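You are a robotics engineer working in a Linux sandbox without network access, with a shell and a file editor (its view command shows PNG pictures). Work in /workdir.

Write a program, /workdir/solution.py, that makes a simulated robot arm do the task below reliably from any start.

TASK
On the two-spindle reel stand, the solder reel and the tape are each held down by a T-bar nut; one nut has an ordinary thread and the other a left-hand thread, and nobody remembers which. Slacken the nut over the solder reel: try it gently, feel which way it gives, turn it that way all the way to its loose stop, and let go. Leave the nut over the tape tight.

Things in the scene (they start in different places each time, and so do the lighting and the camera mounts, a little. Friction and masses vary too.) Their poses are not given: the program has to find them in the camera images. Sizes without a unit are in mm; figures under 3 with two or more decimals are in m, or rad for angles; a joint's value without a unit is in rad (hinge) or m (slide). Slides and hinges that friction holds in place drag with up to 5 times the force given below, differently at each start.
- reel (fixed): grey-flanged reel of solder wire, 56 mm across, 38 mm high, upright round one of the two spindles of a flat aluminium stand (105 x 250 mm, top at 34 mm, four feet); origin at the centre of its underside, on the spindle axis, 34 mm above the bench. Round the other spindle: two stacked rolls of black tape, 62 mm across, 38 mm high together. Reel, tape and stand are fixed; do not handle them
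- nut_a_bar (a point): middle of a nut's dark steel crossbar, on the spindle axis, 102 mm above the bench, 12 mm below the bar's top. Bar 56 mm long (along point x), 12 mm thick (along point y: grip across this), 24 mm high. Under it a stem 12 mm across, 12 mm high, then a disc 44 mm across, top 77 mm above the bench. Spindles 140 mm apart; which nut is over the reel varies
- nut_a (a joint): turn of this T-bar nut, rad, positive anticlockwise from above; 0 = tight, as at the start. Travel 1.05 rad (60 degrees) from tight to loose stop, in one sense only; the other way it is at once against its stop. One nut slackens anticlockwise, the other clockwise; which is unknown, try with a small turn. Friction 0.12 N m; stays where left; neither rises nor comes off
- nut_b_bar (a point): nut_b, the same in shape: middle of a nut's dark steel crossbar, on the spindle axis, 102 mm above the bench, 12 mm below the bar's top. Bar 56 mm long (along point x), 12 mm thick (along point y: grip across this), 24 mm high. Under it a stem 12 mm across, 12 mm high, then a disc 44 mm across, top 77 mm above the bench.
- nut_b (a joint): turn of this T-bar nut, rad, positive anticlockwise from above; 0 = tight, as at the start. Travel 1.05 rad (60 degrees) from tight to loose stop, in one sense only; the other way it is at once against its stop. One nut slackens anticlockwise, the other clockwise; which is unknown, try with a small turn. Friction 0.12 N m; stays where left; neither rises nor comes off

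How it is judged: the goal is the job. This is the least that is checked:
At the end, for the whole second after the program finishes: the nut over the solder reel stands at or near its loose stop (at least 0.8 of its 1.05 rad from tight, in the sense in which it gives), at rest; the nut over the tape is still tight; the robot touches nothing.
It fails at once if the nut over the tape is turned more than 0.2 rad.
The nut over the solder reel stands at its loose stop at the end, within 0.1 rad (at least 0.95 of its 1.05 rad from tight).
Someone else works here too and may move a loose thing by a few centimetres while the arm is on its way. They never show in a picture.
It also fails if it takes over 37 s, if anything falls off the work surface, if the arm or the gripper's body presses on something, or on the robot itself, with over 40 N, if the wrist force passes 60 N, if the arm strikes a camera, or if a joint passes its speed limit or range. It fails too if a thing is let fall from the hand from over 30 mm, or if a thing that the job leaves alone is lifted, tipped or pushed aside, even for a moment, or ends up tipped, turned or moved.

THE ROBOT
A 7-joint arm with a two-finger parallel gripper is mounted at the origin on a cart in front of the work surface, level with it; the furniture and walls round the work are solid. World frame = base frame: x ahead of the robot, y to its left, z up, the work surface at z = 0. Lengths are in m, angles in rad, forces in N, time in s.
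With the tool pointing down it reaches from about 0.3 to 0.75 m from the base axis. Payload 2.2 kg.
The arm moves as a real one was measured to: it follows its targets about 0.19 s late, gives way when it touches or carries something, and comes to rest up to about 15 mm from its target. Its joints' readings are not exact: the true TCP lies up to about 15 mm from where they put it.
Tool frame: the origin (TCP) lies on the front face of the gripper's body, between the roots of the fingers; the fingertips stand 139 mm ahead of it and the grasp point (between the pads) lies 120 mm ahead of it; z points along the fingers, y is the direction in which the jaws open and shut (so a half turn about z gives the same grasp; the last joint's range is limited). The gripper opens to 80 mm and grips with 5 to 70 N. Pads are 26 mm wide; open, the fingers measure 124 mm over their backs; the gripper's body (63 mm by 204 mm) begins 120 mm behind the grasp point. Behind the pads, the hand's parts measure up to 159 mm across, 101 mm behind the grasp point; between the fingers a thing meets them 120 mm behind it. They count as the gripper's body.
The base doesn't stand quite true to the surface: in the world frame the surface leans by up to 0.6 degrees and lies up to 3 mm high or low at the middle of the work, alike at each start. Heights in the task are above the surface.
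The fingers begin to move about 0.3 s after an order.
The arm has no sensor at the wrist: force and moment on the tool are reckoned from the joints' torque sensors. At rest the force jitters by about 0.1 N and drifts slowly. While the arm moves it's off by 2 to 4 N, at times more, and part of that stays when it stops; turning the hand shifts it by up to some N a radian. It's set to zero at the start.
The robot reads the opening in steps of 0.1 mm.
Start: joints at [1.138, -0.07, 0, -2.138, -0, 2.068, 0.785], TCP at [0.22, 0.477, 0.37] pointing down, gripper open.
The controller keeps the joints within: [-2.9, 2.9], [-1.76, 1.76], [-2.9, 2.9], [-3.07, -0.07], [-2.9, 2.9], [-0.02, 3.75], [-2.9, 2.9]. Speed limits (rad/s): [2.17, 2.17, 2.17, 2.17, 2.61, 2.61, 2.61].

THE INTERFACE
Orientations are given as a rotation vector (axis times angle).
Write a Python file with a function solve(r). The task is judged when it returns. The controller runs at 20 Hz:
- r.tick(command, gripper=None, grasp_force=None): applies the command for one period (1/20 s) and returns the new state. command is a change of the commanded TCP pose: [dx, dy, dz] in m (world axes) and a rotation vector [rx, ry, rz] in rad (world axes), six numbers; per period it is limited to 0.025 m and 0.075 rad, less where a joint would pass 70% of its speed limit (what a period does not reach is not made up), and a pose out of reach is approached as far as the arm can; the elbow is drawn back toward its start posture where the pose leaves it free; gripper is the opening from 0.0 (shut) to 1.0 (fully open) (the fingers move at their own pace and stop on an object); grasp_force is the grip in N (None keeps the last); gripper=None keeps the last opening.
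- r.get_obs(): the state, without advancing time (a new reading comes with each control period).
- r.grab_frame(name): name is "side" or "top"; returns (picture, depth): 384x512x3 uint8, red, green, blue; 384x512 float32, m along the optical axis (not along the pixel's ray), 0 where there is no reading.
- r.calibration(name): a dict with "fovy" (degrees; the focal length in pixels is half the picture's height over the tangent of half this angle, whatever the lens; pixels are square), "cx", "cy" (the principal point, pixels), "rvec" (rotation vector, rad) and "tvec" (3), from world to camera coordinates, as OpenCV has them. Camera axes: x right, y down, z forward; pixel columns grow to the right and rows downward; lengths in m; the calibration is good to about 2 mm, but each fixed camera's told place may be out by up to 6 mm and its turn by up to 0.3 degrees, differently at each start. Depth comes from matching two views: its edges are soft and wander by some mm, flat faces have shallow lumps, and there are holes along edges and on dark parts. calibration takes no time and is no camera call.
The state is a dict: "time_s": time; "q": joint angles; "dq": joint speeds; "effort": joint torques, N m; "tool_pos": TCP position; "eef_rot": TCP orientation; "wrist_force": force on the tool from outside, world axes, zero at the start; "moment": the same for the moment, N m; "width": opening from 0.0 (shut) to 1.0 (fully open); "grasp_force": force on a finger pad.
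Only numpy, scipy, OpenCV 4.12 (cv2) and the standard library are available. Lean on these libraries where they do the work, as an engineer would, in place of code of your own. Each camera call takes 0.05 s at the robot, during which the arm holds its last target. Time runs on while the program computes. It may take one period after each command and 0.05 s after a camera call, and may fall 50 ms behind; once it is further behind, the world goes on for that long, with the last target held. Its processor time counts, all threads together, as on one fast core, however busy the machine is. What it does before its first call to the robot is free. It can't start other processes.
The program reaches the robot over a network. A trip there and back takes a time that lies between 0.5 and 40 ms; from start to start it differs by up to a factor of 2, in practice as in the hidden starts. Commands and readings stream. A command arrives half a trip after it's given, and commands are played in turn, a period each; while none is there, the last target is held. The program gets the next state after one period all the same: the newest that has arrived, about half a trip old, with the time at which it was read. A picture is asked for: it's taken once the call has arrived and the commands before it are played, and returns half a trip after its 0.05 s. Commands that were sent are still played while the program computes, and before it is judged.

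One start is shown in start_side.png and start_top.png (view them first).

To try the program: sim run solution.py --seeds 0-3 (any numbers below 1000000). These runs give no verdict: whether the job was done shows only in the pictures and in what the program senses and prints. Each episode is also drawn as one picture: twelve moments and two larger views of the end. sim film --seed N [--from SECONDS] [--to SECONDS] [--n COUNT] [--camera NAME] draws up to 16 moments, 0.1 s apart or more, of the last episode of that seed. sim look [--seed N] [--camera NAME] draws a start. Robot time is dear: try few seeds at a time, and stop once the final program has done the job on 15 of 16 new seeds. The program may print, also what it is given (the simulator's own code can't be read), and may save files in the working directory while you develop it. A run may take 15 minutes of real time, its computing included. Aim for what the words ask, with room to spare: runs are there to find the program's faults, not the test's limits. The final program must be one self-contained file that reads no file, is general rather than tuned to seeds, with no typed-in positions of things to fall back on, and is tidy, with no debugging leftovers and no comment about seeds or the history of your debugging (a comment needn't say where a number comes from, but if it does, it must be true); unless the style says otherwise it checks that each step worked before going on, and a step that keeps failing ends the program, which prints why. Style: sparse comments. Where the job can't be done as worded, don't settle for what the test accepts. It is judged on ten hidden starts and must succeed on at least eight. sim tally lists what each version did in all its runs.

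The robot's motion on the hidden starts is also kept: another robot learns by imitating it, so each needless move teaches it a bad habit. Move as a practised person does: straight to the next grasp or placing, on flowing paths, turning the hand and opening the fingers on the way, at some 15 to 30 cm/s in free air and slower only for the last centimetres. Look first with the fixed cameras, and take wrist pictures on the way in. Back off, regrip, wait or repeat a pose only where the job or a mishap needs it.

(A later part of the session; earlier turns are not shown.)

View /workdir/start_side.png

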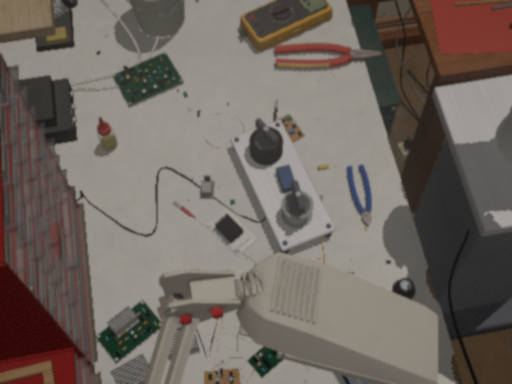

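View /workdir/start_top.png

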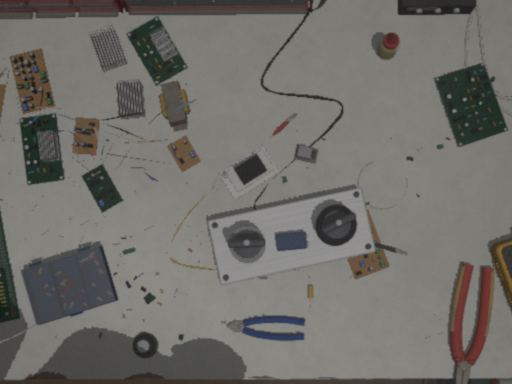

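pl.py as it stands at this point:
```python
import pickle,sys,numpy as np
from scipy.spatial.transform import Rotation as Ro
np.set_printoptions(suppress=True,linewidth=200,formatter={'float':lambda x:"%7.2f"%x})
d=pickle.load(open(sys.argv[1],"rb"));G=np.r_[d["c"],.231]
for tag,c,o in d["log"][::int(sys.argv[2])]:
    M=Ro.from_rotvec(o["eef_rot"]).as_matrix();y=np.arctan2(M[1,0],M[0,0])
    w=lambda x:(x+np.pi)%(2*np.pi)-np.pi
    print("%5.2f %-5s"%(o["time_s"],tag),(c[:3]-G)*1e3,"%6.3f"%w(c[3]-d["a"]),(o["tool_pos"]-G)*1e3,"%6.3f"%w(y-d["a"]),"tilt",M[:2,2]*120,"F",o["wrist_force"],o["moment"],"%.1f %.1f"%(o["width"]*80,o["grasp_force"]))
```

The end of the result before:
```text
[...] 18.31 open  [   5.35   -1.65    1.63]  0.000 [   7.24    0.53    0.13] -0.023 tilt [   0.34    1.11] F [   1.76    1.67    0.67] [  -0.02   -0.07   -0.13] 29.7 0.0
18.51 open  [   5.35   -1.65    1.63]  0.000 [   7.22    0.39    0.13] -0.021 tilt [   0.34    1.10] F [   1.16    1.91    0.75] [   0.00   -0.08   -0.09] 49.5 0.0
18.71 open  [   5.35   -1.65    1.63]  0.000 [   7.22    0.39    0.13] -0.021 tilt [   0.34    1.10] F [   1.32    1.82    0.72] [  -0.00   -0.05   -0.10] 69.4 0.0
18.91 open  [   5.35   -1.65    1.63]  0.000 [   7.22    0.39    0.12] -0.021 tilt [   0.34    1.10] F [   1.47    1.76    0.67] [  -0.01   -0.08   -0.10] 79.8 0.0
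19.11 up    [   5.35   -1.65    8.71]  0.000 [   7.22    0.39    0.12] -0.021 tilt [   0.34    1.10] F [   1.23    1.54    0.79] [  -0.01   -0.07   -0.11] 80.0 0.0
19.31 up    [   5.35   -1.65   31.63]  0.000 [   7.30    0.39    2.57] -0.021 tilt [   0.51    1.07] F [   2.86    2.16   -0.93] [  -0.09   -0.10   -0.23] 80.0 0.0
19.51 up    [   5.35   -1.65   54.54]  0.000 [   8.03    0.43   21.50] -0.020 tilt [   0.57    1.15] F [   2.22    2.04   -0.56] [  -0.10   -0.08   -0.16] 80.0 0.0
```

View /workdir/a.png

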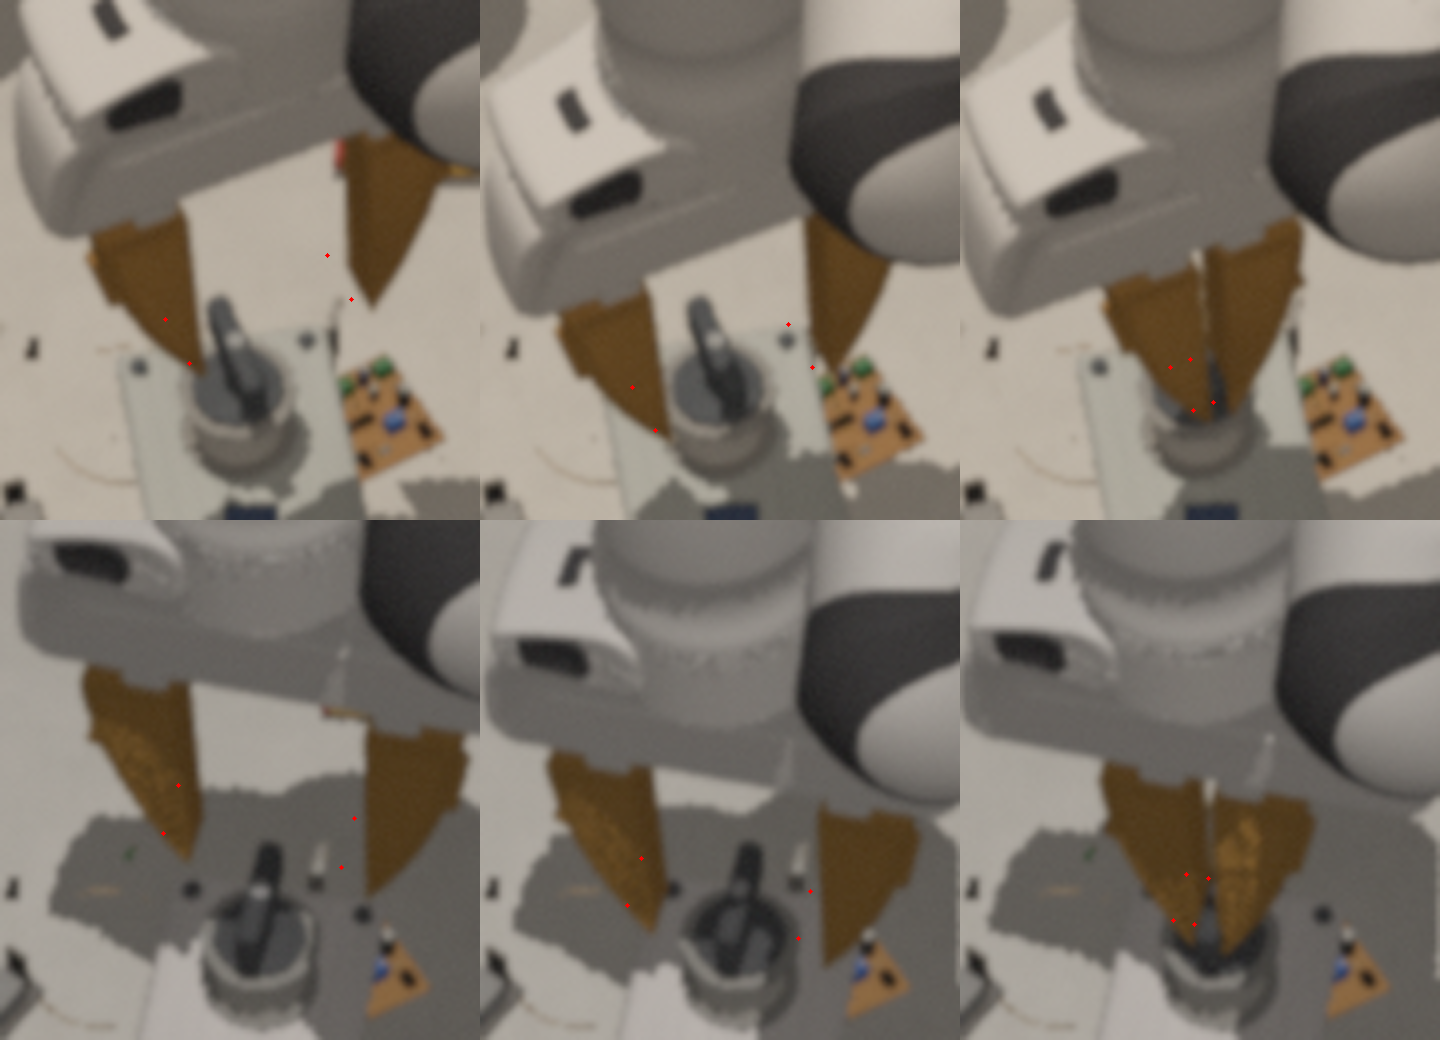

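```bash
cd /workdir; cat > head.txt <<'E'
"""Slacken the T-bar nut over the solder reel, feeling for the way it gives."""
import itertools

import cv2
import numpy as np
from scipy import ndimage
from scipy.interpolate import BPoly
from scipy.spatial.transform import Rotation

BAR_TOP = 0.114
ROLL_TOP = 0.072
SPINDLE_GAP = 0.140
NUT_TRAVEL = 1.05

DT = 0.05
LAG_TICKS = 4
TIP = 0.139
TIP_HEIGHT = 0.093  # fingertips between the nut's disc and the bar's top
CRUISE = 0.28
GRIP_FORCE = 70.0
STOP_TORQUE = 1.0  # above the stiffest thread's drag, below what prises the fingers apart
FEEL_LEAD = 0.11  # the wrist is a spring, so capping the command's lead caps the torque
TRIAL_TURN = 0.22
E
cat > tail.txt <<'E'


def find_reel_nut(r):
    """Spindle position and bar direction of the nut over the grey reel."""
    for _ in range(3):
        view = View(r, "top")
        try:
            nuts = [(spindle_tip(view, middle), angle) for middle, angle in rough_bars(view)]
            tape, reel = sorted(nuts, key=lambda nut: rim_brightness(view, nut[0]))
            if abs(np.linalg.norm(tape[0] - reel[0]) - SPINDLE_GAP) > 0.005:
                raise Failed("the spindle ends found are not a spindle gap apart")
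            if rim_brightness(view, reel[0]) < 1.25 * rim_brightness(view, tape[0]):
                raise Failed("the reel cannot be told from the tape")
            return reel[0], bar_angle(view, *reel)
        except Failed as error:
            reason = error
    raise reason


def wrap(angle, period=2 * np.pi):
    return (angle + period / 2) % period - period / 2


class Arm:
    """The downward hand as a point between the fingertips and a yaw."""

    def __init__(self, r):
        self.r = r
        self.yaw = 0.0
        self.read(r.get_obs())
        self.target, self.target_yaw = self.tip.copy(), self.yaw
        self.torque_zero = 0.0

    def read(self, state):
        axes = Rotation.from_rotvec(state["eef_rot"]).as_matrix()
        self.state = state
        self.tip = state["tool_pos"] + TIP * axes[:, 2]
        self.yaw += wrap(np.arctan2(axes[1, 0], axes[0, 0]) - self.yaw)
        self.gap = 0.08 * state["width"]

    @property
    def torque(self):
        """Anticlockwise torque that the hand puts on the nut."""
        return self.torque_zero - self.state["moment"][2]

    @property
    def holds_bar(self):
        return 0.006 < self.gap < 0.016 and self.state["grasp_force"] > GRIP_FORCE / 2

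    def step(self, target, yaw, **fingers):
        move = target - self.target
        move *= min(1.0, 0.024 / max(np.linalg.norm(move), 1e-9))
        turn = np.clip(yaw - self.target_yaw, -0.07, 0.07)
        self.target, self.target_yaw = self.target + move, self.target_yaw + turn
        self.read(self.r.tick([*move, 0.0, 0.0, turn], **fingers))

    def comply(self, yaw, **fingers):
        """One period in which the target drifts to where the nut holds the hand."""
        self.step(self.target + 0.15 * (self.tip - self.target) * [1, 1, 0], yaw, **fingers)


def path(controls, braking):
    """Points one period apart on a Bezier curve, from rest to rest."""
    points = BPoly(np.array(controls)[:, None], [0, 1])(np.linspace(0, 1, 400))
    run = np.r_[0, np.cumsum(np.linalg.norm(np.diff(points, axis=0), axis=1))]
    speed = np.minimum(CRUISE, np.sqrt(2 * np.minimum(0.7 * run, braking * (run[-1] - run))))
    time = np.r_[0, np.cumsum(2 * np.diff(run) / (speed[1:] + speed[:-1]))]
    ticks = np.arange(DT, time[-1] + DT, DT)
    return np.column_stack([np.interp(ticks, time, axis) for axis in points.T])


def grasp_yaw(arm, goal, angle):
    """Of the two grasps, the one that leaves the last joint more room either way."""
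    swing = np.arctan2(goal[1], goal[0]) - np.arctan2(arm.tip[1], arm.tip[0])
    centred = arm.yaw + arm.state["q"][6] + swing
    return centred + wrap(angle - centred, np.pi)


def reach(arm, controls, yaw):
    """Flow to the last control point, trimming out the arm's sag as it slows."""
    goal, first_yaw = controls[-1], arm.target_yaw
    points = path(controls, braking=0.2)
    trim = np.zeros(3)
    for k in range(len(points) + 40):
        point = points[min(k, len(points) - 1)]
        due = points[np.clip(k - LAG_TICKS - 1, 0, len(points) - 1)]
        if np.linalg.norm(due - goal) < 0.05:
            trim = np.clip(trim + 0.08 * (due - arm.tip), -0.015, 0.015)
        share = min(1.0, (k + 1) / (0.7 * len(points)))
        arm.step(point + trim, first_yaw + (yaw - first_yaw) * share ** 2 * (3 - 2 * share))
        if k >= len(points) - 1 and np.linalg.norm(arm.tip - goal) < 0.004:
            return
        if np.linalg.norm(arm.state["wrist_force"]) > 20:
            break
    raise Failed("the hand did not get down beside the bar")


def close_fingers(arm):
    moments = []
    for _ in range(40):
        if arm.gap > 0.06:
            moments.append(arm.state["moment"][2])
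        move = arm.comply if arm.gap < 0.045 else lambda yaw, **fingers: arm.step(arm.target, yaw, **fingers)
        move(arm.target_yaw, gripper=0.0, grasp_force=GRIP_FORCE)
        if arm.state["grasp_force"] > 0.8 * GRIP_FORCE:
            break
    if moments:
        arm.torque_zero = np.mean(moments)


def open_fingers(arm, gap):
    """Open; the wrist unwinds only once the pads are off the bar, so the nut stays put."""
    for _ in range(40):
        arm.comply(arm.target_yaw + 0.3 * (arm.yaw - arm.target_yaw), gripper=1.0)
        if arm.gap > gap:
            return
    raise Failed("the fingers do not open")


def take_bar(arm, spindle, angle):
    goal = np.r_[spindle, TIP_HEIGHT]
    yaw = grasp_yaw(arm, goal, angle)
    # Setting off sideways keeps the wrist on the cart's side, clear of the bench lamp.
    setting_off = arm.target + (goal - arm.target) * [0.15, 0.55, 0.1]
    reach(arm, [arm.target, setting_off, goal + [0, 0, 0.13], goal + [0, 0, 0.10], goal], yaw)
    for tries_left in (2, 1, 0):
        close_fingers(arm)
        if arm.holds_bar:
            return
        if tries_left:
            # A wide grip is on the disc below the bar; an empty one is above the bar.
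            goal = goal + [0, 0, 0.012 if arm.gap > 0.012 else -0.012]
            open_fingers(arm, 0.07)
            reach(arm, [arm.target, goal], yaw)
    raise Failed(f"no grip on the bar (fingers {1000 * arm.gap:.0f} mm apart)")


def turn(arm, tight, sense, brisk_until=0.0):
    """Turn until a stop is felt; returns how far the hand has come from the tight position."""
    speed, history = 0.0, []
    for _ in range(160):
        turned = sense * (arm.yaw - tight)
        ordered = sense * (arm.target_yaw - tight)
        history.append((turned, sense * arm.torque))
        if not arm.holds_bar or turned > NUT_TRAVEL + 0.35:
            raise Failed("the bar slipped in the fingers")
        if len(history) > 6:
            torque = np.mean(history[-2:], axis=0)[1]
            stalled = turned - history[-6][0] < 0.008 and ordered - turned > 0.9 * FEEL_LEAD
            if torque > STOP_TORQUE or stalled:
                return turned
        free = turned > TRIAL_TURN and ordered < NUT_TRAVEL - 0.1
        unwinding = turned < -0.02
        speed += np.clip((0.8 if free or unwinding else 0.35) - speed, -0.12, 0.12)
        lead = FEEL_LEAD + max(0.0, speed - 0.35) * 0.25
        arm.comply(tight + sense * max(ordered, min(ordered + speed * DT, turned + lead)))
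    raise Failed("the nut reached no stop")


def slacken(arm):
    tight = arm.yaw
    for sense in (1, -1, 1, -1):
        turned = turn(arm, tight, sense)
        if TRIAL_TURN < turned < NUT_TRAVEL - 0.03:
            turned = turn(arm, tight, sense)
        if turned >= NUT_TRAVEL - 0.03:
            return sense, turned
        if turned > TRIAL_TURN:
            raise Failed(f"the nut sticks {turned:.2f} rad from tight")
    raise Failed("the nut gives neither way")


def let_go(arm):
    open_fingers(arm, 0.045)
    clear = np.r_[arm.target[:2], max(arm.target[2], TIP_HEIGHT + 0.08)]
    if clear[2] - arm.target[2] > 0.001:
        for point in path([arm.target, clear], braking=0.7):
            arm.step(point, arm.target_yaw)
    for _ in range(20):
        if arm.tip[2] > BAR_TOP + 0.04:
            return
        arm.step(clear, arm.target_yaw)
    raise Failed("the hand is not clear of the nut")


def solve(r):
    try:
        spindle, angle = find_reel_nut(r)
        arm = Arm(r)
        try:
            take_bar(arm, spindle, angle)
            sense, turned = slacken(arm)
        finally:
            let_go(arm)
    except Failed as reason:
        print(f"Stopped: {reason}.")
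    else:
        print(f"Loose stop felt after {turned:.2f} rad {'anticlockwise' if sense > 0 else 'clockwise'}.")
E
(cat head.txt; sed -n '/^SPINDLE_GAP/,$p' per.py | tail -n +2; cat tail.txt) | sed 's/, brisk_until=0.0//' > solution.py
cat > dev_tail.txt <<'E'

import pickle
_solve=solve
class Rec:
    def __init__(s,r):s.r=r;s.log=[];s.cmd=np.zeros(6);s.fr=[]
    def __getattr__(s,k):return getattr(s.r,k)
    def grab_frame(s,n):f=s.r.grab_frame(n);s.fr.append(f);return f
    def tick(s,c,**k):s.cmd=s.cmd+c;o=s.r.tick(c,**k);s.log.append((s.cmd,o,k));return o
class Play:
    def __init__(s,r,fr):s.r=r;s.fr=list(fr)
    def calibration(s,n):return s.r.calibration(n)
    def grab_frame(s,n):return s.fr.pop(0)
def solve(r):
    o0=r.get_obs();R=Rec(r);_solve(R);T=r.get_obs()["time_s"]
    name="data/r%d.pkl"%int(abs(r.calibration("top")["tvec"][0])*1e6)
    v0=View(Play(r,R.fr),"top");n0=[(spindle_tip(v0,m),a) for m,a in rough_bars(v0)]
    n0=sorted([(rim_brightness(v0,c),c,bar_angle(v0,c,a)) for c,a in n0],key=lambda n:-n[0])
    pickle.dump(dict(log=R.log,o0=o0,c=n0[0][1],a=n0[0][2],fr=R.fr,cal=r.calibration("top")),open(name,"wb"))
    arm=Arm(r);held=[o for c,o,k in R.log if o["grasp_force"]>50]
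    P=np.array([o["tool_pos"]+TIP*Rotation.from_rotvec(o["eef_rot"]).as_matrix()[:,2] for o in held])
    Y=np.unwrap([2*np.arctan2(o["eef_rot"][1],o["eef_rot"][0]) for o in held])
    A=np.vstack([np.c_[np.ones(len(Y)),0*Y,np.cos(Y),-np.sin(Y)],np.c_[0*Y,np.ones(len(Y)),np.sin(Y),np.cos(Y)]])
    s=np.linalg.lstsq(A,np.r_[P[:,0],P[:,1]],rcond=None)[0]
    print(name,"T %.1f"%T,"axis-seen",((s[:2]-n0[0][1])*1e3).round(1),"in hand",(s[2:]*1e3).round(1),"tip z %.1f"%(P[:,2].mean()*1e3),
      "peak Mz %.2f"%max(abs(o["moment"][2]) for o in held),"gap",np.round([80*min(o["width"] for o in held),80*max(o["width"] for o in held)],1),"rims",[round(float(n[0])) for n in n0])
    home=arm.target.copy()
    for p in path([arm.target,np.array([0.3,-0.3,0.2])],0.7):arm.step(p,arm.target_yaw,gripper=0.0 if TOUCH else None)
    for _ in range(4):arm.step(arm.target,arm.target_yaw)
    v=View(r,"top")
    for m,a in rough_bars(v):
        c=spindle_tip(v,m);k=int(np.argmin([np.linalg.norm(c-n[1]) for n in n0]))
        print("  camera:",["reel","tape"][k],"turned %.3f"%wrap(bar_angle(v,c,a)-n0[k][2],np.pi),end="")
    print()
    if TOUCH:
        g=np.r_[P[-1,:2],0.135];reach(arm,[arm.target,g+[0,0,.05],g],arm.target_yaw);Z=[]
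        for k in range(60):
            arm.step(arm.target-[0,0,.001],arm.target_yaw);Z.append((arm.tip[2],arm.state["wrist_force"][2]))
            if k>8 and Z[-1][1]-Z[5][1]>7:break
        print("  touch at reading %.1f (true 114)"%(Z[-1][0]*1e3))
E
mk(){ (cat solution.py; echo "TOUCH=$1"; cat dev_tail.txt) > dev.py; }; mk 1; sim run dev.py --seeds 0-3
cat > pl.py <<'E'
import pickle,sys,numpy as np
from scipy.spatial.transform import Rotation as Ro
np.set_printoptions(suppress=True,linewidth=200,formatter={'float':lambda x:"%6.1f"%x})
d=pickle.load(open(sys.argv[1],"rb"));G=np.r_[d["c"],.093]
def pose(o):
    M=Ro.from_rotvec(o["eef_rot"]).as_matrix();return o["tool_pos"]+.139*M[:,2],np.arctan2(M[1,0],M[0,0])
p0,y0=pose(d["o0"]);w=lambda x:(x+np.pi/2)%(np.pi)-np.pi/2
for c,o,k in d["log"][::int(sys.argv[2])]:
    p,y=pose(o)
    print("%5.2f"%(o["time_s"]),(c[:3]+p0-G)*1e3,(p-G)*1e3,"%6.3f %6.3f"%(w(c[5]+y0-d["a"]),w(y-d["a"])),"F",o["wrist_force"],"%5.2f"%o["moment"][2],"%.1f %.0f"%(o["width"]*80,o["grasp_force"]))
E
python3 pl.py data/r61013.pkl 2
```

```text
seed 0: ran (16.88 s, 0.05 s of it while the program computed)
  peaks (forces smoothed over 0.04 s; joint_speed as a share of its limit): {'wrist_N': 9.88, 'joint_speed': 0.3}
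  printed:
    Loose stop felt after 1.09 rad clockwise.
    data/r61013.pkl T 9.7 axis-seen [ 3.9 -7.4] in hand [ 6.8 -0.2] tip z 92.0 peak Mz 1.32 gap [ 9.6 10.3] rims [99, 23]
      camera: tape turned 0.006  camera: reel turned -1.049
      touch at reading 115.4 (true 114)
seed 1: ran (16.49 s, 0.06 s of it while the program computed)
  peaks (forces smoothed over 0.04 s; joint_speed as a share of its limit): {'wrist_N': 10.83, 'joint_speed': 0.38}
  printed:
    Loose stop felt after 1.06 rad anticlockwise.
    data/r54827.pkl T 9.2 axis-seen [ 10.9 -15. ] in hand [19.3 -1.4] tip z 91.4 peak Mz 1.56 gap [9.6 9.8] rims [95, 22]
      camera: reel turned 0.949  camera: tape turned -0.006
      touch at reading 115.3 (true 114)
seed 2: ran (16.43 s, 0.05 s of it while the program computed)
  peaks (forces smoothed over 0.04 s; joint_speed as a share of its limit): {'wrist_N': 10.12, 'joint_speed': 0.28}
  printed:
    Loose stop felt after 1.13 rad anticlockwise.
    data/r66457.pkl T 9.4 axis-seen [ 2.3 -8. ] in hand [ 6.7 -0.2] tip z 92.1 peak Mz 1.38 gap [ 9.6 10. ] rims [100, 22]
      camera: tape turned -0.001  camera: reel turned 1.049
      touch at reading 114.8 (true 114)
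seed 3: ran (16.43 s, 0.05 s of it while the program computed)
  peaks (forces smoothed over 0.04 s; joint_speed as a share of its limit): {'wrist_N': 10.32, 'joint_speed': 0.4}
  printed:
    Loose stop felt after 1.12 rad anticlockwise.
    data/r56448.pkl T 8.7 axis-seen [8.3 0.3] in hand [0.8 0.1] tip z 91.7 peak Mz 1.28 gap [ 9.6 10. ] rims [97, 23]
      camera: tape turned 0.000  camera: reel turned 1.059
      touch at reading 115.5 (true 114)
seed 0 drawn, picture: /workdir/pics/film_14_0.png
seed 1 drawn, picture: /workdir/pics/film_14_1.png
seed 2 drawn, picture: /workdir/pics/film_14_2.png
seed 3 drawn, picture: /workdir/pics/film_14_3.png
4 run
 0.16 [-292.8  569.0  137.9] [-293.0  570.7  137.9] -0.051 -0.051 F [  -0.1    0.0   -0.1]  0.00 80.0 0
 0.26 [-291.8  562.8  137.6] [-293.0  570.7  137.9] -0.050 -0.051 F [  -0.0    0.1    0.1]  0.01 80.0 0
 0.36 [-289.6  549.1  137.0] [-293.0  569.8  137.0] -0.049 -0.051 F [  -0.5   -0.5    0.3]  0.04 80.0 0
 0.46 [-285.7  528.5  136.2] [-292.0  565.2  134.6] -0.048 -0.056 F [  -2.2   -0.5   -0.8]  0.12 80.0 0
 0.56 [-279.7  502.1  135.2] [-289.1  554.0  131.9] -0.046 -0.061 F [  -1.7    1.3   -1.3]  0.02 80.0 0
 0.66 [-272.6  475.0  134.2] [-283.7  535.4  130.2] -0.044 -0.063 F [  -0.9    1.7   -0.1] -0.02 80.0 0
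 0.76 [-264.5  448.2  133.3] [-275.6  510.9  129.8] -0.042 -0.065 F [  -1.1    1.0   -2.3]  0.01 80.0 0
 0.86 [-255.6  421.7  132.5] [-266.1  483.3  130.4] -0.039 -0.066 F [   0.6   -1.1   -0.4]  0.02 80.0 0
 0.96 [-245.8  395.4  131.7] [-256.6  454.9  130.9] -0.037 -0.065 F [   0.0    0.8   -1.5] -0.05 80.0 0
 1.06 [-235.4  369.5  130.8] [-247.2  427.0  130.8] -0.034 -0.064 F [  -0.7    0.5   -0.7] -0.02 80.0 0
 1.16 [-224.2  343.8  130.0] [-237.5  399.9  130.2] -0.031 -0.061 F [  -0.9   -0.3   -0.1]  0.02 80.0 0
 1.26 [-212.4  318.4  129.2] [-227.3  373.3  129.3] -0.028 -0.058 F [   0.0   -0.3    0.8]  0.00 80.0 0
 1.36 [-200.0  293.3  128.3] [-216.3  347.3  128.3] -0.025 -0.055 F [  -1.5    0.5   -0.5]  0.01 80.0 0
 1.46 [-187.1  268.5  127.3] [-204.7  321.5  127.3] -0.022 -0.052 F [   0.6   -0.1   -0.9] -0.03 80.0 0
 1.56 [-173.6  244.0  126.2] [-192.7  296.0  126.3] -0.018 -0.049 F [  -2.0    0.7   -1.1]  0.02 80.0 0
 1.66 [-159.6  219.8  125.0] [-180.6  270.8  125.5] -0.016 -0.045 F [   0.2    2.3   -2.7] -0.10 80.0 0
 1.76 [-145.1  195.9  123.6] [-168.6  245.6  124.7] -0.013 -0.042 F [   0.3    1.6   -2.4] -0.06 80.0 0
 1.86 [-130.2  172.2  121.9] [-158.6  220.4  122.6] -0.010 -0.038 F [  -0.5    0.4   -0.7] -0.02 80.0 0
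 1.96 [-114.9  148.9  119.8] [-149.1  196.1  121.2] -0.008 -0.034 F [  -0.6    1.8   -1.4] -0.08 80.0 0
 2.06 [ -99.1  125.9  117.2] [-137.5  173.3  120.7] -0.005 -0.031 F [  -1.4    0.2   -1.9]  0.03 80.0 0
 2.16 [ -83.0  103.2  114.0] [-124.1  151.2  120.0] -0.004 -0.028 F [  -0.5    1.6   -1.8] -0.05 80.0 0
 2.26 [ -66.9   81.5  109.8] [-109.2  128.6  118.4] -0.002 -0.025 F [  -2.7    0.6   -0.3]  0.07 80.0 0
 2.36 [ -51.8   61.7  104.6] [ -93.5  104.8  115.7] -0.001 -0.020 F [  -1.4   -0.0   -2.6]  0.06 80.0 0
 2.46 [ -37.8   44.1   98.1] [ -78.3   82.5  112.0] -0.000 -0.016 F [  -0.7    0.7   -0.6] -0.00 80.0 0
 2.56 [ -25.3   28.9   89.7] [ -63.9   63.2  107.1]  0.000 -0.015 F [  -0.1    0.2   -0.1] -0.01 80.0 0
 2.66 [ -14.9   16.6   78.9] [ -50.3   46.5  100.9]  0.000 -0.014 F [  -1.0    0.2   -0.4]  0.03 80.0 0
 2.76 [  -7.4    8.1   65.7] [ -37.9   32.4   92.7]  0.000 -0.013 F [  -0.3   -0.0   -0.6]  0.01 80.0 0
 2.86 [  -3.1    3.4   51.7] [ -27.2   20.9   82.0]  0.000 -0.013 F [  -1.7   -0.0   -0.0]  0.05 80.0 0
 2.96 [  -1.2    1.2   38.6] [ -19.3   11.7   68.6]  0.000 -0.013 F [   0.3    0.3    0.7] -0.03 80.0 0
 3.06 [  -0.4    0.4   27.2] [ -14.3    5.8   53.9]  0.000 -0.013 F [   2.7    0.9   -1.9] -0.14 80.0 0
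 3.16 [   0.8   -0.1   17.7] [ -11.5    3.0   39.7]  0.000 -0.012 F [  -0.5   -1.0   -2.0]  0.05 80.0 0
 3.26 [   2.5   -0.4   10.1] [  -9.6    2.0   27.5]  0.000 -0.010 F [  -0.5    0.7    0.0] -0.00 80.0 0
 3.36 [   3.9   -0.7    4.6] [  -8.0    1.7   17.6]  0.000 -0.010 F [  -2.5   -0.4   -0.7]  0.09 80.0 0
 3.46 [   5.1   -0.9    1.3] [  -6.7    1.3    9.9]  0.000 -0.009 F [  -2.9    1.5    0.2]  0.03 80.0 0
 3.56 [   6.1   -1.1    0.0] [  -5.5    0.8    4.4]  0.000 -0.009 F [  -2.7    1.6   -0.9]  0.01 80.0 0
 3.66 [   7.0   -1.2   -0.1] [  -4.3    0.2    1.1]  0.000 -0.009 F [  -1.8    0.3   -2.0]  0.04 80.0 0
 3.76 [   7.3   -1.2   -0.1] [  -3.0   -0.3   -0.3]  0.000 -0.009 F [  -2.0    1.0   -2.2]  0.02 80.0 0
 3.86 [   7.3   -1.2   -0.1] [  -1.8   -0.4   -0.4]  0.000 -0.009 F [  -2.1   -0.1   -1.2]  0.06 80.0 0
 3.96 [   7.3   -1.2   -0.1] [  -0.8   -0.2   -0.1]  0.000 -0.009 F [  -2.3    0.4   -1.0]  0.05 80.0 0
 4.06 [   7.3   -1.2   -0.1] [  -0.4   -0.0   -0.0]  0.000 -0.009 F [  -2.4    1.4   -1.0]  0.02 78.4 0
 4.16 [   7.3   -1.2   -0.1] [  -0.2    0.3   -0.1]  0.000 -0.010 F [  -2.1    1.1   -0.9]  0.01 70.0 0
 4.26 [   7.3   -1.2   -0.1] [  -0.1    0.6   -0.3]  0.000 -0.010 F [  -1.2    1.0   -1.1]  0.01 60.2 0
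 4.36 [   7.3   -1.2   -0.1] [   0.0    0.9   -0.5]  0.000 -0.010 F [  -1.8    1.1   -1.9]  0.02 50.4 0
 4.46 [   7.3   -1.2   -0.1] [   0.1    1.2   -0.6]  0.000 -0.010 F [  -1.7    0.8   -1.6]  0.02 40.4 0
 4.56 [   5.3   -0.6   -0.1] [   0.2    1.4   -0.8]  0.000 -0.010 F [  -1.5    0.9   -1.3]  0.02 30.4 0
 4.66 [   3.9    0.0   -0.1] [   2.0    0.9   -0.6]  0.000 -0.011 F [   1.8   -2.0   -5.1]  0.06 20.6 2
 4.76 [   3.7    0.1   -0.1] [   6.3   -0.9   -1.0]  0.000 -0.012 F [   0.8   -1.2   -1.0]  0.18 10.7 19
 4.86 [   4.4   -0.2   -0.1] [   6.4   -1.0   -1.0]  0.006 -0.012 F [  -1.7   -1.3    1.0]  0.24 9.6 70
 4.96 [   5.0   -0.4   -0.1] [   6.5   -1.0   -1.0]  0.036 -0.011 F [  -2.3   -1.0    1.1]  0.19 9.6 70
 5.06 [   5.4   -0.6   -0.1] [   6.5   -0.9   -1.0]  0.071 -0.001 F [  -2.3   -1.1    1.7] -0.07 9.6 70
 5.16 [   5.7   -0.7   -0.1] [   6.5   -0.9   -1.0]  0.106  0.017 F [  -5.6   -1.1    3.0] -0.12 9.6 70
 5.26 [   5.9   -0.7   -0.1] [   6.5   -0.9   -1.0]  0.140  0.040 F [  -5.6   -1.7    4.2] -0.53 9.6 70
 5.36 [   6.1   -0.8   -0.1] [   6.5   -1.0   -1.0]  0.159  0.058 F [  -5.2   -0.1    3.8] -0.96 9.7 71
 5.46 [   6.2   -0.8   -0.1] [   6.4   -1.0   -1.0]  0.162  0.073 F [  -5.1   -0.9    3.8] -1.15 9.8 71
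 5.56 [   6.3   -0.9   -0.1] [   6.4   -1.0   -1.0]  0.132  0.082 F [  -4.7   -0.8    3.5] -1.24 9.9 72
 5.66 [   6.3   -0.9   -0.1] [   6.4   -1.1   -1.1]  0.078  0.081 F [  -4.4    0.1    3.4] -1.20 9.9 72
 5.76 [   6.3   -1.0   -0.1] [   6.4   -1.0   -1.1]  0.002  0.066 F [  -4.2    0.5    3.4] -0.96 9.8 71
 5.86 [   6.4   -1.0   -0.1] [   6.4   -1.0   -1.1] -0.078  0.032 F [  -3.6    0.7    2.9] -0.13 9.6 70
 5.96 [   6.4   -1.0   -0.1] [   6.5   -1.1   -1.0] -0.158 -0.009 F [   0.1   -2.0   -1.3]  0.28 9.6 70
 6.06 [   6.4   -1.0   -0.1] [   6.8   -1.2   -1.0] -0.200 -0.070 F [   1.8   -0.3   -3.9]  0.20 9.6 70
 6.16 [   6.6   -1.1   -0.1] [   7.2   -1.4   -1.0] -0.213 -0.130 F [   2.2   -0.1   -4.4]  0.14 9.6 70
 6.26 [   6.8   -1.2   -0.1] [   7.4   -1.6   -1.0] -0.248 -0.165 F [   3.1   -1.6   -4.7]  0.18 9.6 70
 6.36 [   7.0   -1.3   -0.1] [   7.6   -1.7   -1.0] -0.283 -0.197 F [   3.5   -0.9   -3.7]  0.15 9.6 70
 6.46 [   7.2   -1.4   -0.1] [   7.8   -1.8   -1.0] -0.318 -0.230 F [   2.9   -1.1   -3.0]  0.17 9.6 70
 6.56 [   7.4   -1.5   -0.1] [   8.0   -2.0   -1.0] -0.359 -0.265 F [   2.3   -1.7   -3.4]  0.20 9.6 70
 6.66 [   7.6   -1.7   -0.1] [   8.2   -2.2   -1.0] -0.424 -0.301 F [   2.9   -0.4   -2.8]  0.16 9.6 70
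 6.76 [   7.8   -1.8   -0.1] [   8.5   -2.4   -1.0] -0.504 -0.350 F [   2.1   -0.5   -3.7]  0.22 9.6 70
 6.86 [   8.0   -2.0   -0.1] [   8.8   -2.7   -1.0] -0.584 -0.414 F [   2.5   -0.7   -4.3]  0.18 9.6 70
 6.96 [   8.2   -2.2   -0.1] [   9.1   -3.1   -1.0] -0.664 -0.487 F [   2.6   -2.4   -3.1]  0.24 9.6 70
 7.06 [   8.5   -2.5   -0.1] [   9.5   -3.5   -0.9] -0.744 -0.564 F [   3.1   -2.7   -3.8]  0.23 9.6 70
 7.16 [   8.8   -2.8   -0.1] [   9.8   -4.0   -0.9] -0.824 -0.643 F [   4.2   -2.9   -2.0]  0.16 9.6 70
 7.26 [   9.1   -3.2   -0.1] [  10.0   -4.5   -0.9] -0.904 -0.723 F [   5.6   -2.9   -4.2]  0.07 9.6 70
 7.36 [   9.4   -3.6   -0.1] [  10.3   -5.1   -0.9] -0.984 -0.803 F [   4.8   -4.5   -3.8]  0.12 9.6 70
 7.46 [   9.6   -4.1   -0.1] [  10.5   -5.6   -0.9] -1.005 -0.882 F [   5.9   -5.5   -4.2] -0.01 9.6 70
 7.56 [   9.9   -4.5   -0.1] [  10.6   -6.0   -0.9] -1.024 -0.939 F [   6.6   -3.5   -2.5] -0.03 9.6 70
 7.66 [  10.1   -5.0   -0.1] [  10.6   -6.3   -0.9] -1.059 -0.975 F [   7.0   -3.3   -3.3] -0.05 9.6 70
 7.76 [  10.2   -5.3   -0.1] [  10.7   -6.5   -0.9] -1.094 -1.007 F [   6.9   -2.8   -3.5] -0.05 9.6 70
 7.86 [  10.4   -5.7   -0.1] [  10.7   -6.7   -0.9] -1.129 -1.040 F [   6.5   -3.7   -2.0]  0.23 9.6 70
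 7.96 [  10.5   -6.0   -0.1] [  10.7   -6.7   -0.9] -1.162 -1.062 F [   5.8   -4.3   -2.1]  0.74 9.7 71
 8.06 [  10.5   -6.2   -0.1] [  10.8   -6.7   -0.9] -1.182 -1.082 F [   6.0   -3.9   -0.9]  0.95 9.9 71
 8.16 [  10.6   -6.3   -0.1] [  10.8   -6.8   -0.9] -1.201 -1.099 F [   5.7   -3.9   -0.8]  1.18 10.1 72
 8.26 [  10.7   -6.5   -0.1] [  10.8   -6.8   -0.9] -1.151 -1.113 F [   4.6   -4.5    0.4]  1.31 10.3 72
 8.36 [  10.7   -6.5   -0.1] [  10.8   -6.8   -0.9] -1.131 -1.110 F [   3.4   -5.1    1.5]  1.26 10.3 72
 8.46 [  10.7   -6.6   -0.1] [  10.9   -6.8   -1.0] -1.119 -1.102 F [   2.6   -4.6    2.6]  1.18 10.1 72
 8.56 [  10.8   -6.6   -0.1] [  10.7   -6.9   -1.0] -1.110 -1.102 F [   3.8   -2.4    0.3] -0.22 15.7 0
 8.66 [  10.7   -6.7   -0.1] [  10.4   -6.7   -1.2] -1.106 -1.102 F [   3.4   -3.1   -0.2] -0.19 24.9 0
 8.76 [  10.6   -6.7   -0.1] [  10.3   -6.2   -1.3] -1.104 -1.102 F [   3.9   -2.8   -0.2] -0.22 34.9 0
 8.86 [  10.5   -6.5   -0.1] [  10.4   -5.8   -1.3] -1.103 -1.101 F [   3.8   -2.9   -0.1] -0.20 44.8 0
 8.96 [  10.5   -6.4    0.8] [  10.4   -5.5   -1.4] -1.102 -1.101 F [   3.5   -3.2    0.0] -0.20 54.7 0
 9.06 [  10.5   -6.4    7.8] [  10.4   -5.2   -1.4] -1.102 -1.101 F [   2.9   -3.4   -0.2] -0.18 64.6 0
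 9.16 [  10.5   -6.4   21.8] [  10.2   -4.9   -1.2] -1.102 -1.101 F [   3.0   -3.1   -0.6] -0.18 74.6 0
 9.26 [  10.5   -6.4   42.7] [  10.5   -4.7    2.2] -1.102 -1.101 F [   2.5   -3.5    0.0] -0.16 79.3 0
 9.36 [  10.5   -6.4   62.1] [  11.8   -4.3   12.6] -1.102 -1.100 F [   5.6   -1.7   -2.9] -0.30 79.9 0
 9.46 [  10.5   -6.4   74.4] [  13.8   -3.9   30.7] -1.102 -1.100 F [   3.3   -4.2   -1.2] -0.19 80.0 0
 9.56 [  10.5   -6.4   79.8] [  15.4   -3.6   51.2] -1.102 -1.098 F [   2.8   -3.7   -0.5] -0.16 80.0 0
 9.66 [  10.5   -6.4   80.0] [  15.6   -3.5   67.5] -1.102 -1.097 F [   2.6   -5.2    0.8] -0.18 80.0 0
```

```bash
cd /workdir; python3 pl.py data/r54827.pkl 1 | tail -n +78
```

View /workdir/pics/film_14_1.png

```text
 4.01 [   7.6   -1.6   -0.2] [  -0.3    0.0   -0.3] -0.000 -0.010 F [   1.5    4.9   -1.5] -0.10 80.0 0
 4.06 [   7.6   -1.6   -0.2] [  -0.0    0.2   -0.3] -0.000 -0.010 F [   1.5    4.9   -1.6] -0.10 78.4 0
 4.11 [   7.6   -1.6   -0.2] [   0.1    0.4   -0.4] -0.000 -0.010 F [   2.1    5.4   -2.1] -0.11 74.6 0
 4.16 [   7.6   -1.6   -0.2] [   0.2    0.6   -0.6] -0.000 -0.010 F [   1.5    4.9   -1.8] -0.11 70.0 0
 4.21 [   7.6   -1.6   -0.2] [   0.3    0.8   -0.7] -0.000 -0.010 F [   1.6    4.5   -2.2] -0.13 65.2 0
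 4.26 [   7.6   -1.6   -0.2] [   0.4    1.0   -0.8] -0.000 -0.010 F [   1.6    4.4   -1.9] -0.13 60.2 0
 4.31 [   7.6   -1.6   -0.2] [   0.5    1.3   -1.0] -0.000 -0.010 F [   1.4    4.7   -1.9] -0.10 55.4 0
 4.36 [   7.6   -1.6   -0.2] [   0.6    1.5   -1.1] -0.000 -0.010 F [   0.7    5.1   -2.4] -0.03 50.4 0
 4.41 [   7.6   -1.6   -0.2] [   0.7    1.7   -1.2] -0.000 -0.010 F [   0.5    4.8   -2.0] -0.03 45.4 0
 4.46 [   7.6   -1.6   -0.2] [   0.8    1.9   -1.3] -0.000 -0.011 F [   0.6    4.0   -2.1] -0.04 40.5 0
 4.51 [   6.6   -1.1   -0.2] [   0.9    2.1   -1.4] -0.000 -0.011 F [   0.8    3.7   -2.5] -0.05 35.4 0
 4.56 [   5.7   -0.6   -0.2] [   1.0    2.2   -1.5] -0.000 -0.011 F [   0.7    4.2   -2.5] -0.05 30.4 0
 4.61 [   5.0   -0.2   -0.2] [   1.0    2.5   -1.7] -0.000 -0.011 F [   0.5    3.9   -2.0] -0.01 25.5 0
 4.66 [   4.4    0.2   -0.2] [   2.6    2.7   -1.5] -0.000 -0.010 F [   5.0    5.1   -5.1] -0.08 20.6 2
 4.71 [   4.2    0.6   -0.2] [   4.9    3.5   -1.3] -0.000 -0.008 F [   7.1    4.1   -6.6] -0.15 15.7 3
 4.76 [   4.3    1.0   -0.2] [   7.2    4.1   -1.5] -0.000 -0.006 F [   3.8    2.5   -0.5] -0.24 10.7 17
 4.81 [   4.7    1.5   -0.2] [   7.1    3.8   -1.4] -0.000 -0.007 F [   1.1    7.2    0.1] -0.56 9.6 70
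 4.86 [   5.1    1.8   -0.2] [   7.1    4.0   -1.5]  0.006 -0.007 F [   0.3    4.4    3.5] -0.54 9.6 70
 4.91 [   5.4    2.1   -0.2] [   7.1    4.0   -1.5]  0.018 -0.008 F [  -0.0    4.1    3.7] -0.53 9.6 70
 4.96 [   5.6    2.4   -0.2] [   7.1    4.0   -1.5]  0.035 -0.008 F [   0.1    3.9    3.2] -0.54 9.6 70
 5.01 [   5.9    2.7   -0.2] [   7.1    4.0   -1.5]  0.053 -0.007 F [   0.3    3.8    3.2] -0.58 9.6 70
 5.06 [   6.1    2.9   -0.2] [   7.1    4.0   -1.5]  0.070 -0.005 F [   0.3    3.6    3.7] -0.58 9.6 70
 5.11 [   6.2    3.0   -0.2] [   7.1    4.0   -1.5]  0.088 -0.000 F [  -0.4    3.4    4.6] -0.60 9.6 70
 5.16 [   6.3    3.2   -0.2] [   7.0    4.0   -1.5]  0.105  0.009 F [  -1.1    3.8    5.6] -0.62 9.6 70
 5.21 [   6.4    3.3   -0.2] [   6.8    3.9   -1.5]  0.119  0.020 F [  -0.8    3.9    5.6] -0.68 9.6 70
 5.26 [   6.5    3.4   -0.2] [   6.5    3.9   -1.5]  0.130  0.034 F [  -1.4    4.5    5.3] -0.65 9.6 70
 5.31 [   6.5    3.5   -0.2] [   6.3    3.8   -1.5]  0.144  0.047 F [  -1.6    4.5    5.3] -0.65 9.6 70
 5.36 [   6.5    3.5   -0.2] [   6.0    3.7   -1.5]  0.157  0.060 F [  -1.8    3.7    5.2] -0.66 9.6 70
 5.41 [   6.4    3.5   -0.2] [   5.8    3.7   -1.5]  0.170  0.073 F [  -2.0    3.0    6.0] -0.65 9.6 70
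 5.46 [   6.3    3.6   -0.2] [   5.6    3.6   -1.5]  0.183  0.086 F [  -2.5    2.6    5.8] -0.62 9.6 70
 5.51 [   6.2    3.6   -0.2] [   5.3    3.5   -1.5]  0.196  0.099 F [  -2.6    2.7    5.4] -0.62 9.6 70
 5.56 [   6.1    3.6   -0.2] [   5.1    3.4   -1.5]  0.209  0.112 F [  -2.2    2.9    5.2] -0.67 9.6 70
 5.61 [   5.9    3.5   -0.2] [   4.9    3.4   -1.5]  0.222  0.125 F [  -3.6    3.1    5.0] -0.59 9.6 70
 5.66 [   5.8    3.5   -0.2] [   4.6    3.3   -1.5]  0.235  0.138 F [  -4.2    3.1    5.1] -0.57 9.6 70
 5.71 [   5.6    3.5   -0.2] [   4.4    3.2   -1.5]  0.248  0.151 F [  -3.8    2.6    4.8] -0.60 9.6 70
 5.76 [   5.4    3.4   -0.2] [   4.2    3.1   -1.5]  0.261  0.164 F [  -3.5    2.4    5.6] -0.65 9.6 70
 5.81 [   5.2    3.4   -0.2] [   4.0    3.0   -1.5]  0.274  0.177 F [  -3.7    1.7    5.0] -0.63 9.6 70
 5.86 [   5.0    3.3   -0.2] [   3.7    2.9   -1.5]  0.287  0.190 F [  -3.9    1.7    4.9] -0.62 9.6 70
 5.91 [   4.9    3.3   -0.2] [   3.5    2.8   -1.5]  0.300  0.202 F [  -4.2    3.3    4.8] -0.64 9.6 70
 5.96 [   4.6    3.2   -0.2] [   3.3    2.7   -1.5]  0.312  0.215 F [  -5.0    3.3    4.9] -0.57 9.6 70
 6.01 [   4.4    3.1   -0.2] [   3.0    2.6   -1.5]  0.336  0.228 F [  -5.5    3.0    4.7] -0.53 9.6 70
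 6.06 [   4.2    3.0   -0.2] [   2.8    2.5   -1.5]  0.365  0.241 F [  -3.9    3.0    4.7] -0.69 9.6 70
 6.11 [   4.0    3.0   -0.2] [   2.5    2.4   -1.6]  0.401  0.257 F [  -4.5    3.4    4.3] -0.67 9.6 70
 6.16 [   3.8    2.9   -0.2] [   2.2    2.2   -1.6]  0.441  0.277 F [  -5.1    3.3    4.0] -0.62 9.6 70
 6.21 [   3.6    2.8   -0.2] [   1.8    2.0   -1.6]  0.481  0.302 F [  -5.9    3.4    4.8] -0.61 9.6 70
 6.26 [   3.3    2.7   -0.2] [   1.3    1.7   -1.6]  0.521  0.331 F [  -5.9    4.2    4.6] -0.65 9.6 70
 6.31 [   3.0    2.5   -0.2] [   0.8    1.4   -1.6]  0.554  0.364 F [  -6.0    3.7    4.1] -0.64 9.6 70
 6.36 [   2.7    2.3   -0.2] [   0.2    1.0   -1.6]  0.587  0.399 F [  -5.8    3.6    4.2] -0.66 9.6 70
 6.41 [   2.3    2.1   -0.2] [  -0.3    0.6   -1.6]  0.622  0.434 F [  -5.7    3.5    5.2] -0.71 9.6 70
 6.46 [   1.9    1.9   -0.2] [  -0.9    0.2   -1.6]  0.657  0.469 F [  -4.6    3.9    4.4] -0.84 9.6 70
 6.51 [   1.5    1.7   -0.2] [  -1.4   -0.2   -1.6]  0.691  0.503 F [  -2.6    2.7    4.7] -0.92 9.6 70
 6.56 [   1.1    1.4   -0.2] [  -1.9   -0.7   -1.6]  0.726  0.538 F [  -2.3    4.9    4.0] -1.06 9.6 70
 6.61 [   0.6    1.1   -0.2] [  -2.4   -1.1   -1.6]  0.760  0.573 F [  -2.8    3.8    4.1] -0.98 9.6 70
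 6.66 [   0.2    0.7   -0.2] [  -2.9   -1.6   -1.6]  0.795  0.607 F [  -3.3    4.7    5.1] -1.01 9.6 70
 6.71 [  -0.3    0.4   -0.2] [  -3.3   -2.1   -1.6]  0.830  0.642 F [  -4.8    4.5    5.2] -0.89 9.6 70
 6.76 [  -0.8    0.0   -0.2] [  -3.8   -2.6   -1.6]  0.864  0.676 F [  -4.1    2.7    4.9] -0.84 9.6 70
 6.81 [  -1.2   -0.4   -0.2] [  -4.2   -3.1   -1.7]  0.899  0.711 F [  -2.3    4.6    5.2] -1.05 9.6 70
 6.86 [  -1.7   -0.8   -0.2] [  -4.6   -3.7   -1.7]  0.934  0.746 F [  -2.6    5.2    4.0] -1.08 9.6 70
 6.91 [  -2.1   -1.2   -0.2] [  -5.0   -4.2   -1.7]  0.968  0.780 F [  -3.2    4.2    3.4] -1.00 9.6 70
 6.96 [  -2.5   -1.7   -0.2] [  -5.4   -4.8   -1.7]  0.973  0.815 F [  -1.8    4.6    4.8] -1.09 9.6 70
 7.01 [  -3.0   -2.1   -0.2] [  -5.8   -5.4   -1.7]  0.978  0.849 F [  -1.6    3.6    5.2] -1.03 9.6 70
 7.06 [  -3.4   -2.6   -0.2] [  -6.1   -5.8   -1.7]  0.982  0.876 F [  -1.2    3.0    3.5] -0.96 9.6 70
 7.11 [  -3.8   -3.1   -0.2] [  -6.3   -6.2   -1.7]  0.986  0.896 F [  -2.8    3.7    3.5] -0.89 9.6 70
 7.16 [  -4.2   -3.6   -0.2] [  -6.4   -6.5   -1.7]  1.004  0.910 F [  -3.1    3.6    2.9] -0.87 9.6 70
 7.21 [  -4.5   -4.0   -0.2] [  -6.5   -6.7   -1.7]  1.020  0.921 F [  -3.3    3.2    3.4] -0.84 9.6 70
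 7.26 [  -4.8   -4.4   -0.2] [  -6.6   -6.9   -1.7]  1.031  0.934 F [  -3.2    3.6    3.0] -0.87 9.6 70
 7.31 [  -5.1   -4.8   -0.2] [  -6.7   -7.1   -1.7]  1.044  0.947 F [  -3.5    4.1    3.7] -0.85 9.6 70
 7.36 [  -5.3   -5.1   -0.2] [  -6.9   -7.4   -1.7]  1.057  0.961 F [  -3.3    3.4    3.7] -0.82 9.6 70
 7.41 [  -5.6   -5.5   -0.2] [  -7.0   -7.6   -1.7]  1.071  0.974 F [  -3.1    3.7    4.0] -0.85 9.6 70
 7.46 [  -5.8   -5.8   -0.2] [  -7.1   -7.9   -1.7]  1.084  0.987 F [  -3.9    4.2    2.9] -0.83 9.6 70
 7.51 [  -6.0   -6.1   -0.2] [  -7.2   -8.1   -1.8]  1.097  1.000 F [  -3.9    4.7    3.5] -0.88 9.6 70
 7.56 [  -6.1   -6.4   -0.2] [  -7.3   -8.4   -1.8]  1.110  1.014 F [  -3.4    4.6    3.4] -0.87 9.6 70
 7.61 [  -6.3   -6.7   -0.2] [  -7.4   -8.6   -1.8]  1.124  1.027 F [  -3.0    5.5    2.6] -0.94 9.6 70
 7.66 [  -6.5   -7.0   -0.2] [  -7.4   -8.7   -1.8]  1.137  1.040 F [  -1.9    4.9    2.5] -1.11 9.6 70
 7.71 [  -6.6   -7.2   -0.2] [  -7.4   -8.8   -1.8]  1.150  1.050 F [  -1.1    6.0    3.0] -1.32 9.7 70
 7.76 [  -6.7   -7.5   -0.2] [  -7.4   -8.8   -1.8]  1.120  1.060 F [  -0.7    5.4    3.7] -1.44 9.8 70
 7.81 [  -6.8   -7.7   -0.2] [  -7.5   -8.8   -1.8]  1.102  1.068 F [  -0.4    6.1    3.6] -1.54 9.8 71
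 7.86 [  -6.9   -7.8   -0.2] [  -7.5   -8.8   -1.8]  1.092  1.069 F [  -0.4    6.2    3.5] -1.56 9.8 71
 7.91 [  -7.0   -8.0   -0.2] [  -7.5   -8.9   -1.8]  1.085  1.069 F [  -0.2    6.8    3.3] -1.53 9.8 71
 7.96 [  -7.1   -8.1   -0.2] [  -7.5   -8.9   -1.8]  1.080  1.067 F [  -0.1    6.3    3.5] -1.50 9.8 71
 8.01 [  -7.1   -8.2   -0.2] [  -7.5   -8.9   -1.8]  1.076  1.064 F [   0.3    6.5    3.7] -1.46 9.8 71
 8.06 [  -7.2   -8.3   -0.2] [  -7.5   -8.8   -1.8]  1.073  1.063 F [   1.9    5.4    2.0] -0.62 11.7 5
 8.11 [  -7.2   -8.4   -0.2] [  -7.5   -8.5   -1.8]  1.070  1.063 F [   2.3    5.8    1.6] -0.53 15.3 0
 8.16 [  -7.3   -8.4   -0.2] [  -7.5   -7.9   -1.9]  1.068  1.064 F [   2.8    6.9    1.7] -0.60 19.9 0
 8.21 [  -7.3   -8.3   -0.2] [  -7.4   -7.3   -2.0]  1.067  1.065 F [   2.3    6.9    1.6] -0.61 24.6 0
 8.26 [  -7.3   -8.2   -0.2] [  -7.3   -6.8   -2.0]  1.066  1.066 F [   1.7    6.8    1.4] -0.57 29.6 0
 8.31 [  -7.3   -8.0   -0.2] [  -7.3   -6.4   -2.0]  1.066  1.067 F [   1.7    6.4    1.7] -0.53 34.5 0
 8.36 [  -7.3   -7.7   -0.2] [  -7.3   -6.3   -2.0]  1.066  1.067 F [   1.8    5.9    1.6] -0.51 39.5 0
 8.41 [  -7.3   -7.5   -0.2] [  -7.3   -6.2   -2.1]  1.067  1.067 F [   1.5    6.5    1.6] -0.53 44.5 0
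 8.46 [  -7.3   -7.3   -0.2] [  -7.3   -6.1   -2.1]  1.067  1.067 F [   1.3    6.2    1.7] -0.52 49.4 0
 8.51 [  -7.3   -7.3    0.7] [  -7.3   -6.0   -2.1]  1.067  1.067 F [   1.4    6.1    1.8] -0.51 54.4 0
 8.56 [  -7.3   -7.3    3.3] [  -7.3   -5.9   -2.1]  1.067  1.067 F [   1.2    6.1    1.7] -0.51 59.3 0
 8.61 [  -7.3   -7.3    7.7] [  -7.3   -5.8   -2.1]  1.067  1.068 F [   1.2    6.5    1.9] -0.52 64.3 0
 8.66 [  -7.3   -7.3   13.8] [  -7.3   -5.7   -2.1]  1.067  1.068 F [   1.1    6.3    1.4] -0.51 69.3 0
 8.71 [  -7.3   -7.3   21.7] [  -7.1   -5.6   -1.7]  1.067  1.068 F [   0.9    6.2    1.3] -0.50 74.2 0
 8.76 [  -7.3   -7.3   31.3] [  -6.5   -5.6   -0.4]  1.067  1.068 F [   0.8    7.0    0.1] -0.53 78.0 0
 8.81 [  -7.3   -7.3   42.6] [  -5.5   -5.6    2.1]  1.067  1.068 F [   0.9    7.2    0.4] -0.54 79.3 0
 8.86 [  -7.3   -7.3   53.2] [  -4.9   -5.5    6.3]  1.067  1.068 F [   0.3    6.8    0.9] -0.51 79.8 0
 8.91 [  -7.3   -7.3   62.0] [  -4.6   -5.3   12.4]  1.067  1.069 F [  -0.3    5.7   -0.8] -0.41 79.9 0
 8.96 [  -7.3   -7.3   69.1] [  -4.2   -5.1   20.7]  1.067  1.069 F [  -0.6    7.6   -2.7] -0.53 80.0 0
 9.01 [  -7.3   -7.3   74.4] [  -3.6   -4.9   30.5]  1.067  1.069 F [   2.6    6.4   -1.9] -0.58 80.0 0
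 9.06 [  -7.3   -7.3   77.9] [  -3.0   -4.7   40.9]  1.067  1.069 F [   2.3    7.0    0.5] -0.61 80.0 0
 9.11 [  -7.3   -7.3   79.7] [  -2.5   -4.5   51.1]  1.067  1.069 F [  -0.1    4.6    0.9] -0.33 80.0 0
 9.16 [  -7.3   -7.3   80.0] [  -2.3   -4.4   60.2]  1.067  1.070 F [   1.8    4.9    2.5] -0.43 80.0 0
 9.21 [  -7.3   -7.3   80.0] [  -2.5   -4.3   67.6]  1.067  1.070 F [   1.0    6.8    2.6] -0.55 80.0 0
```

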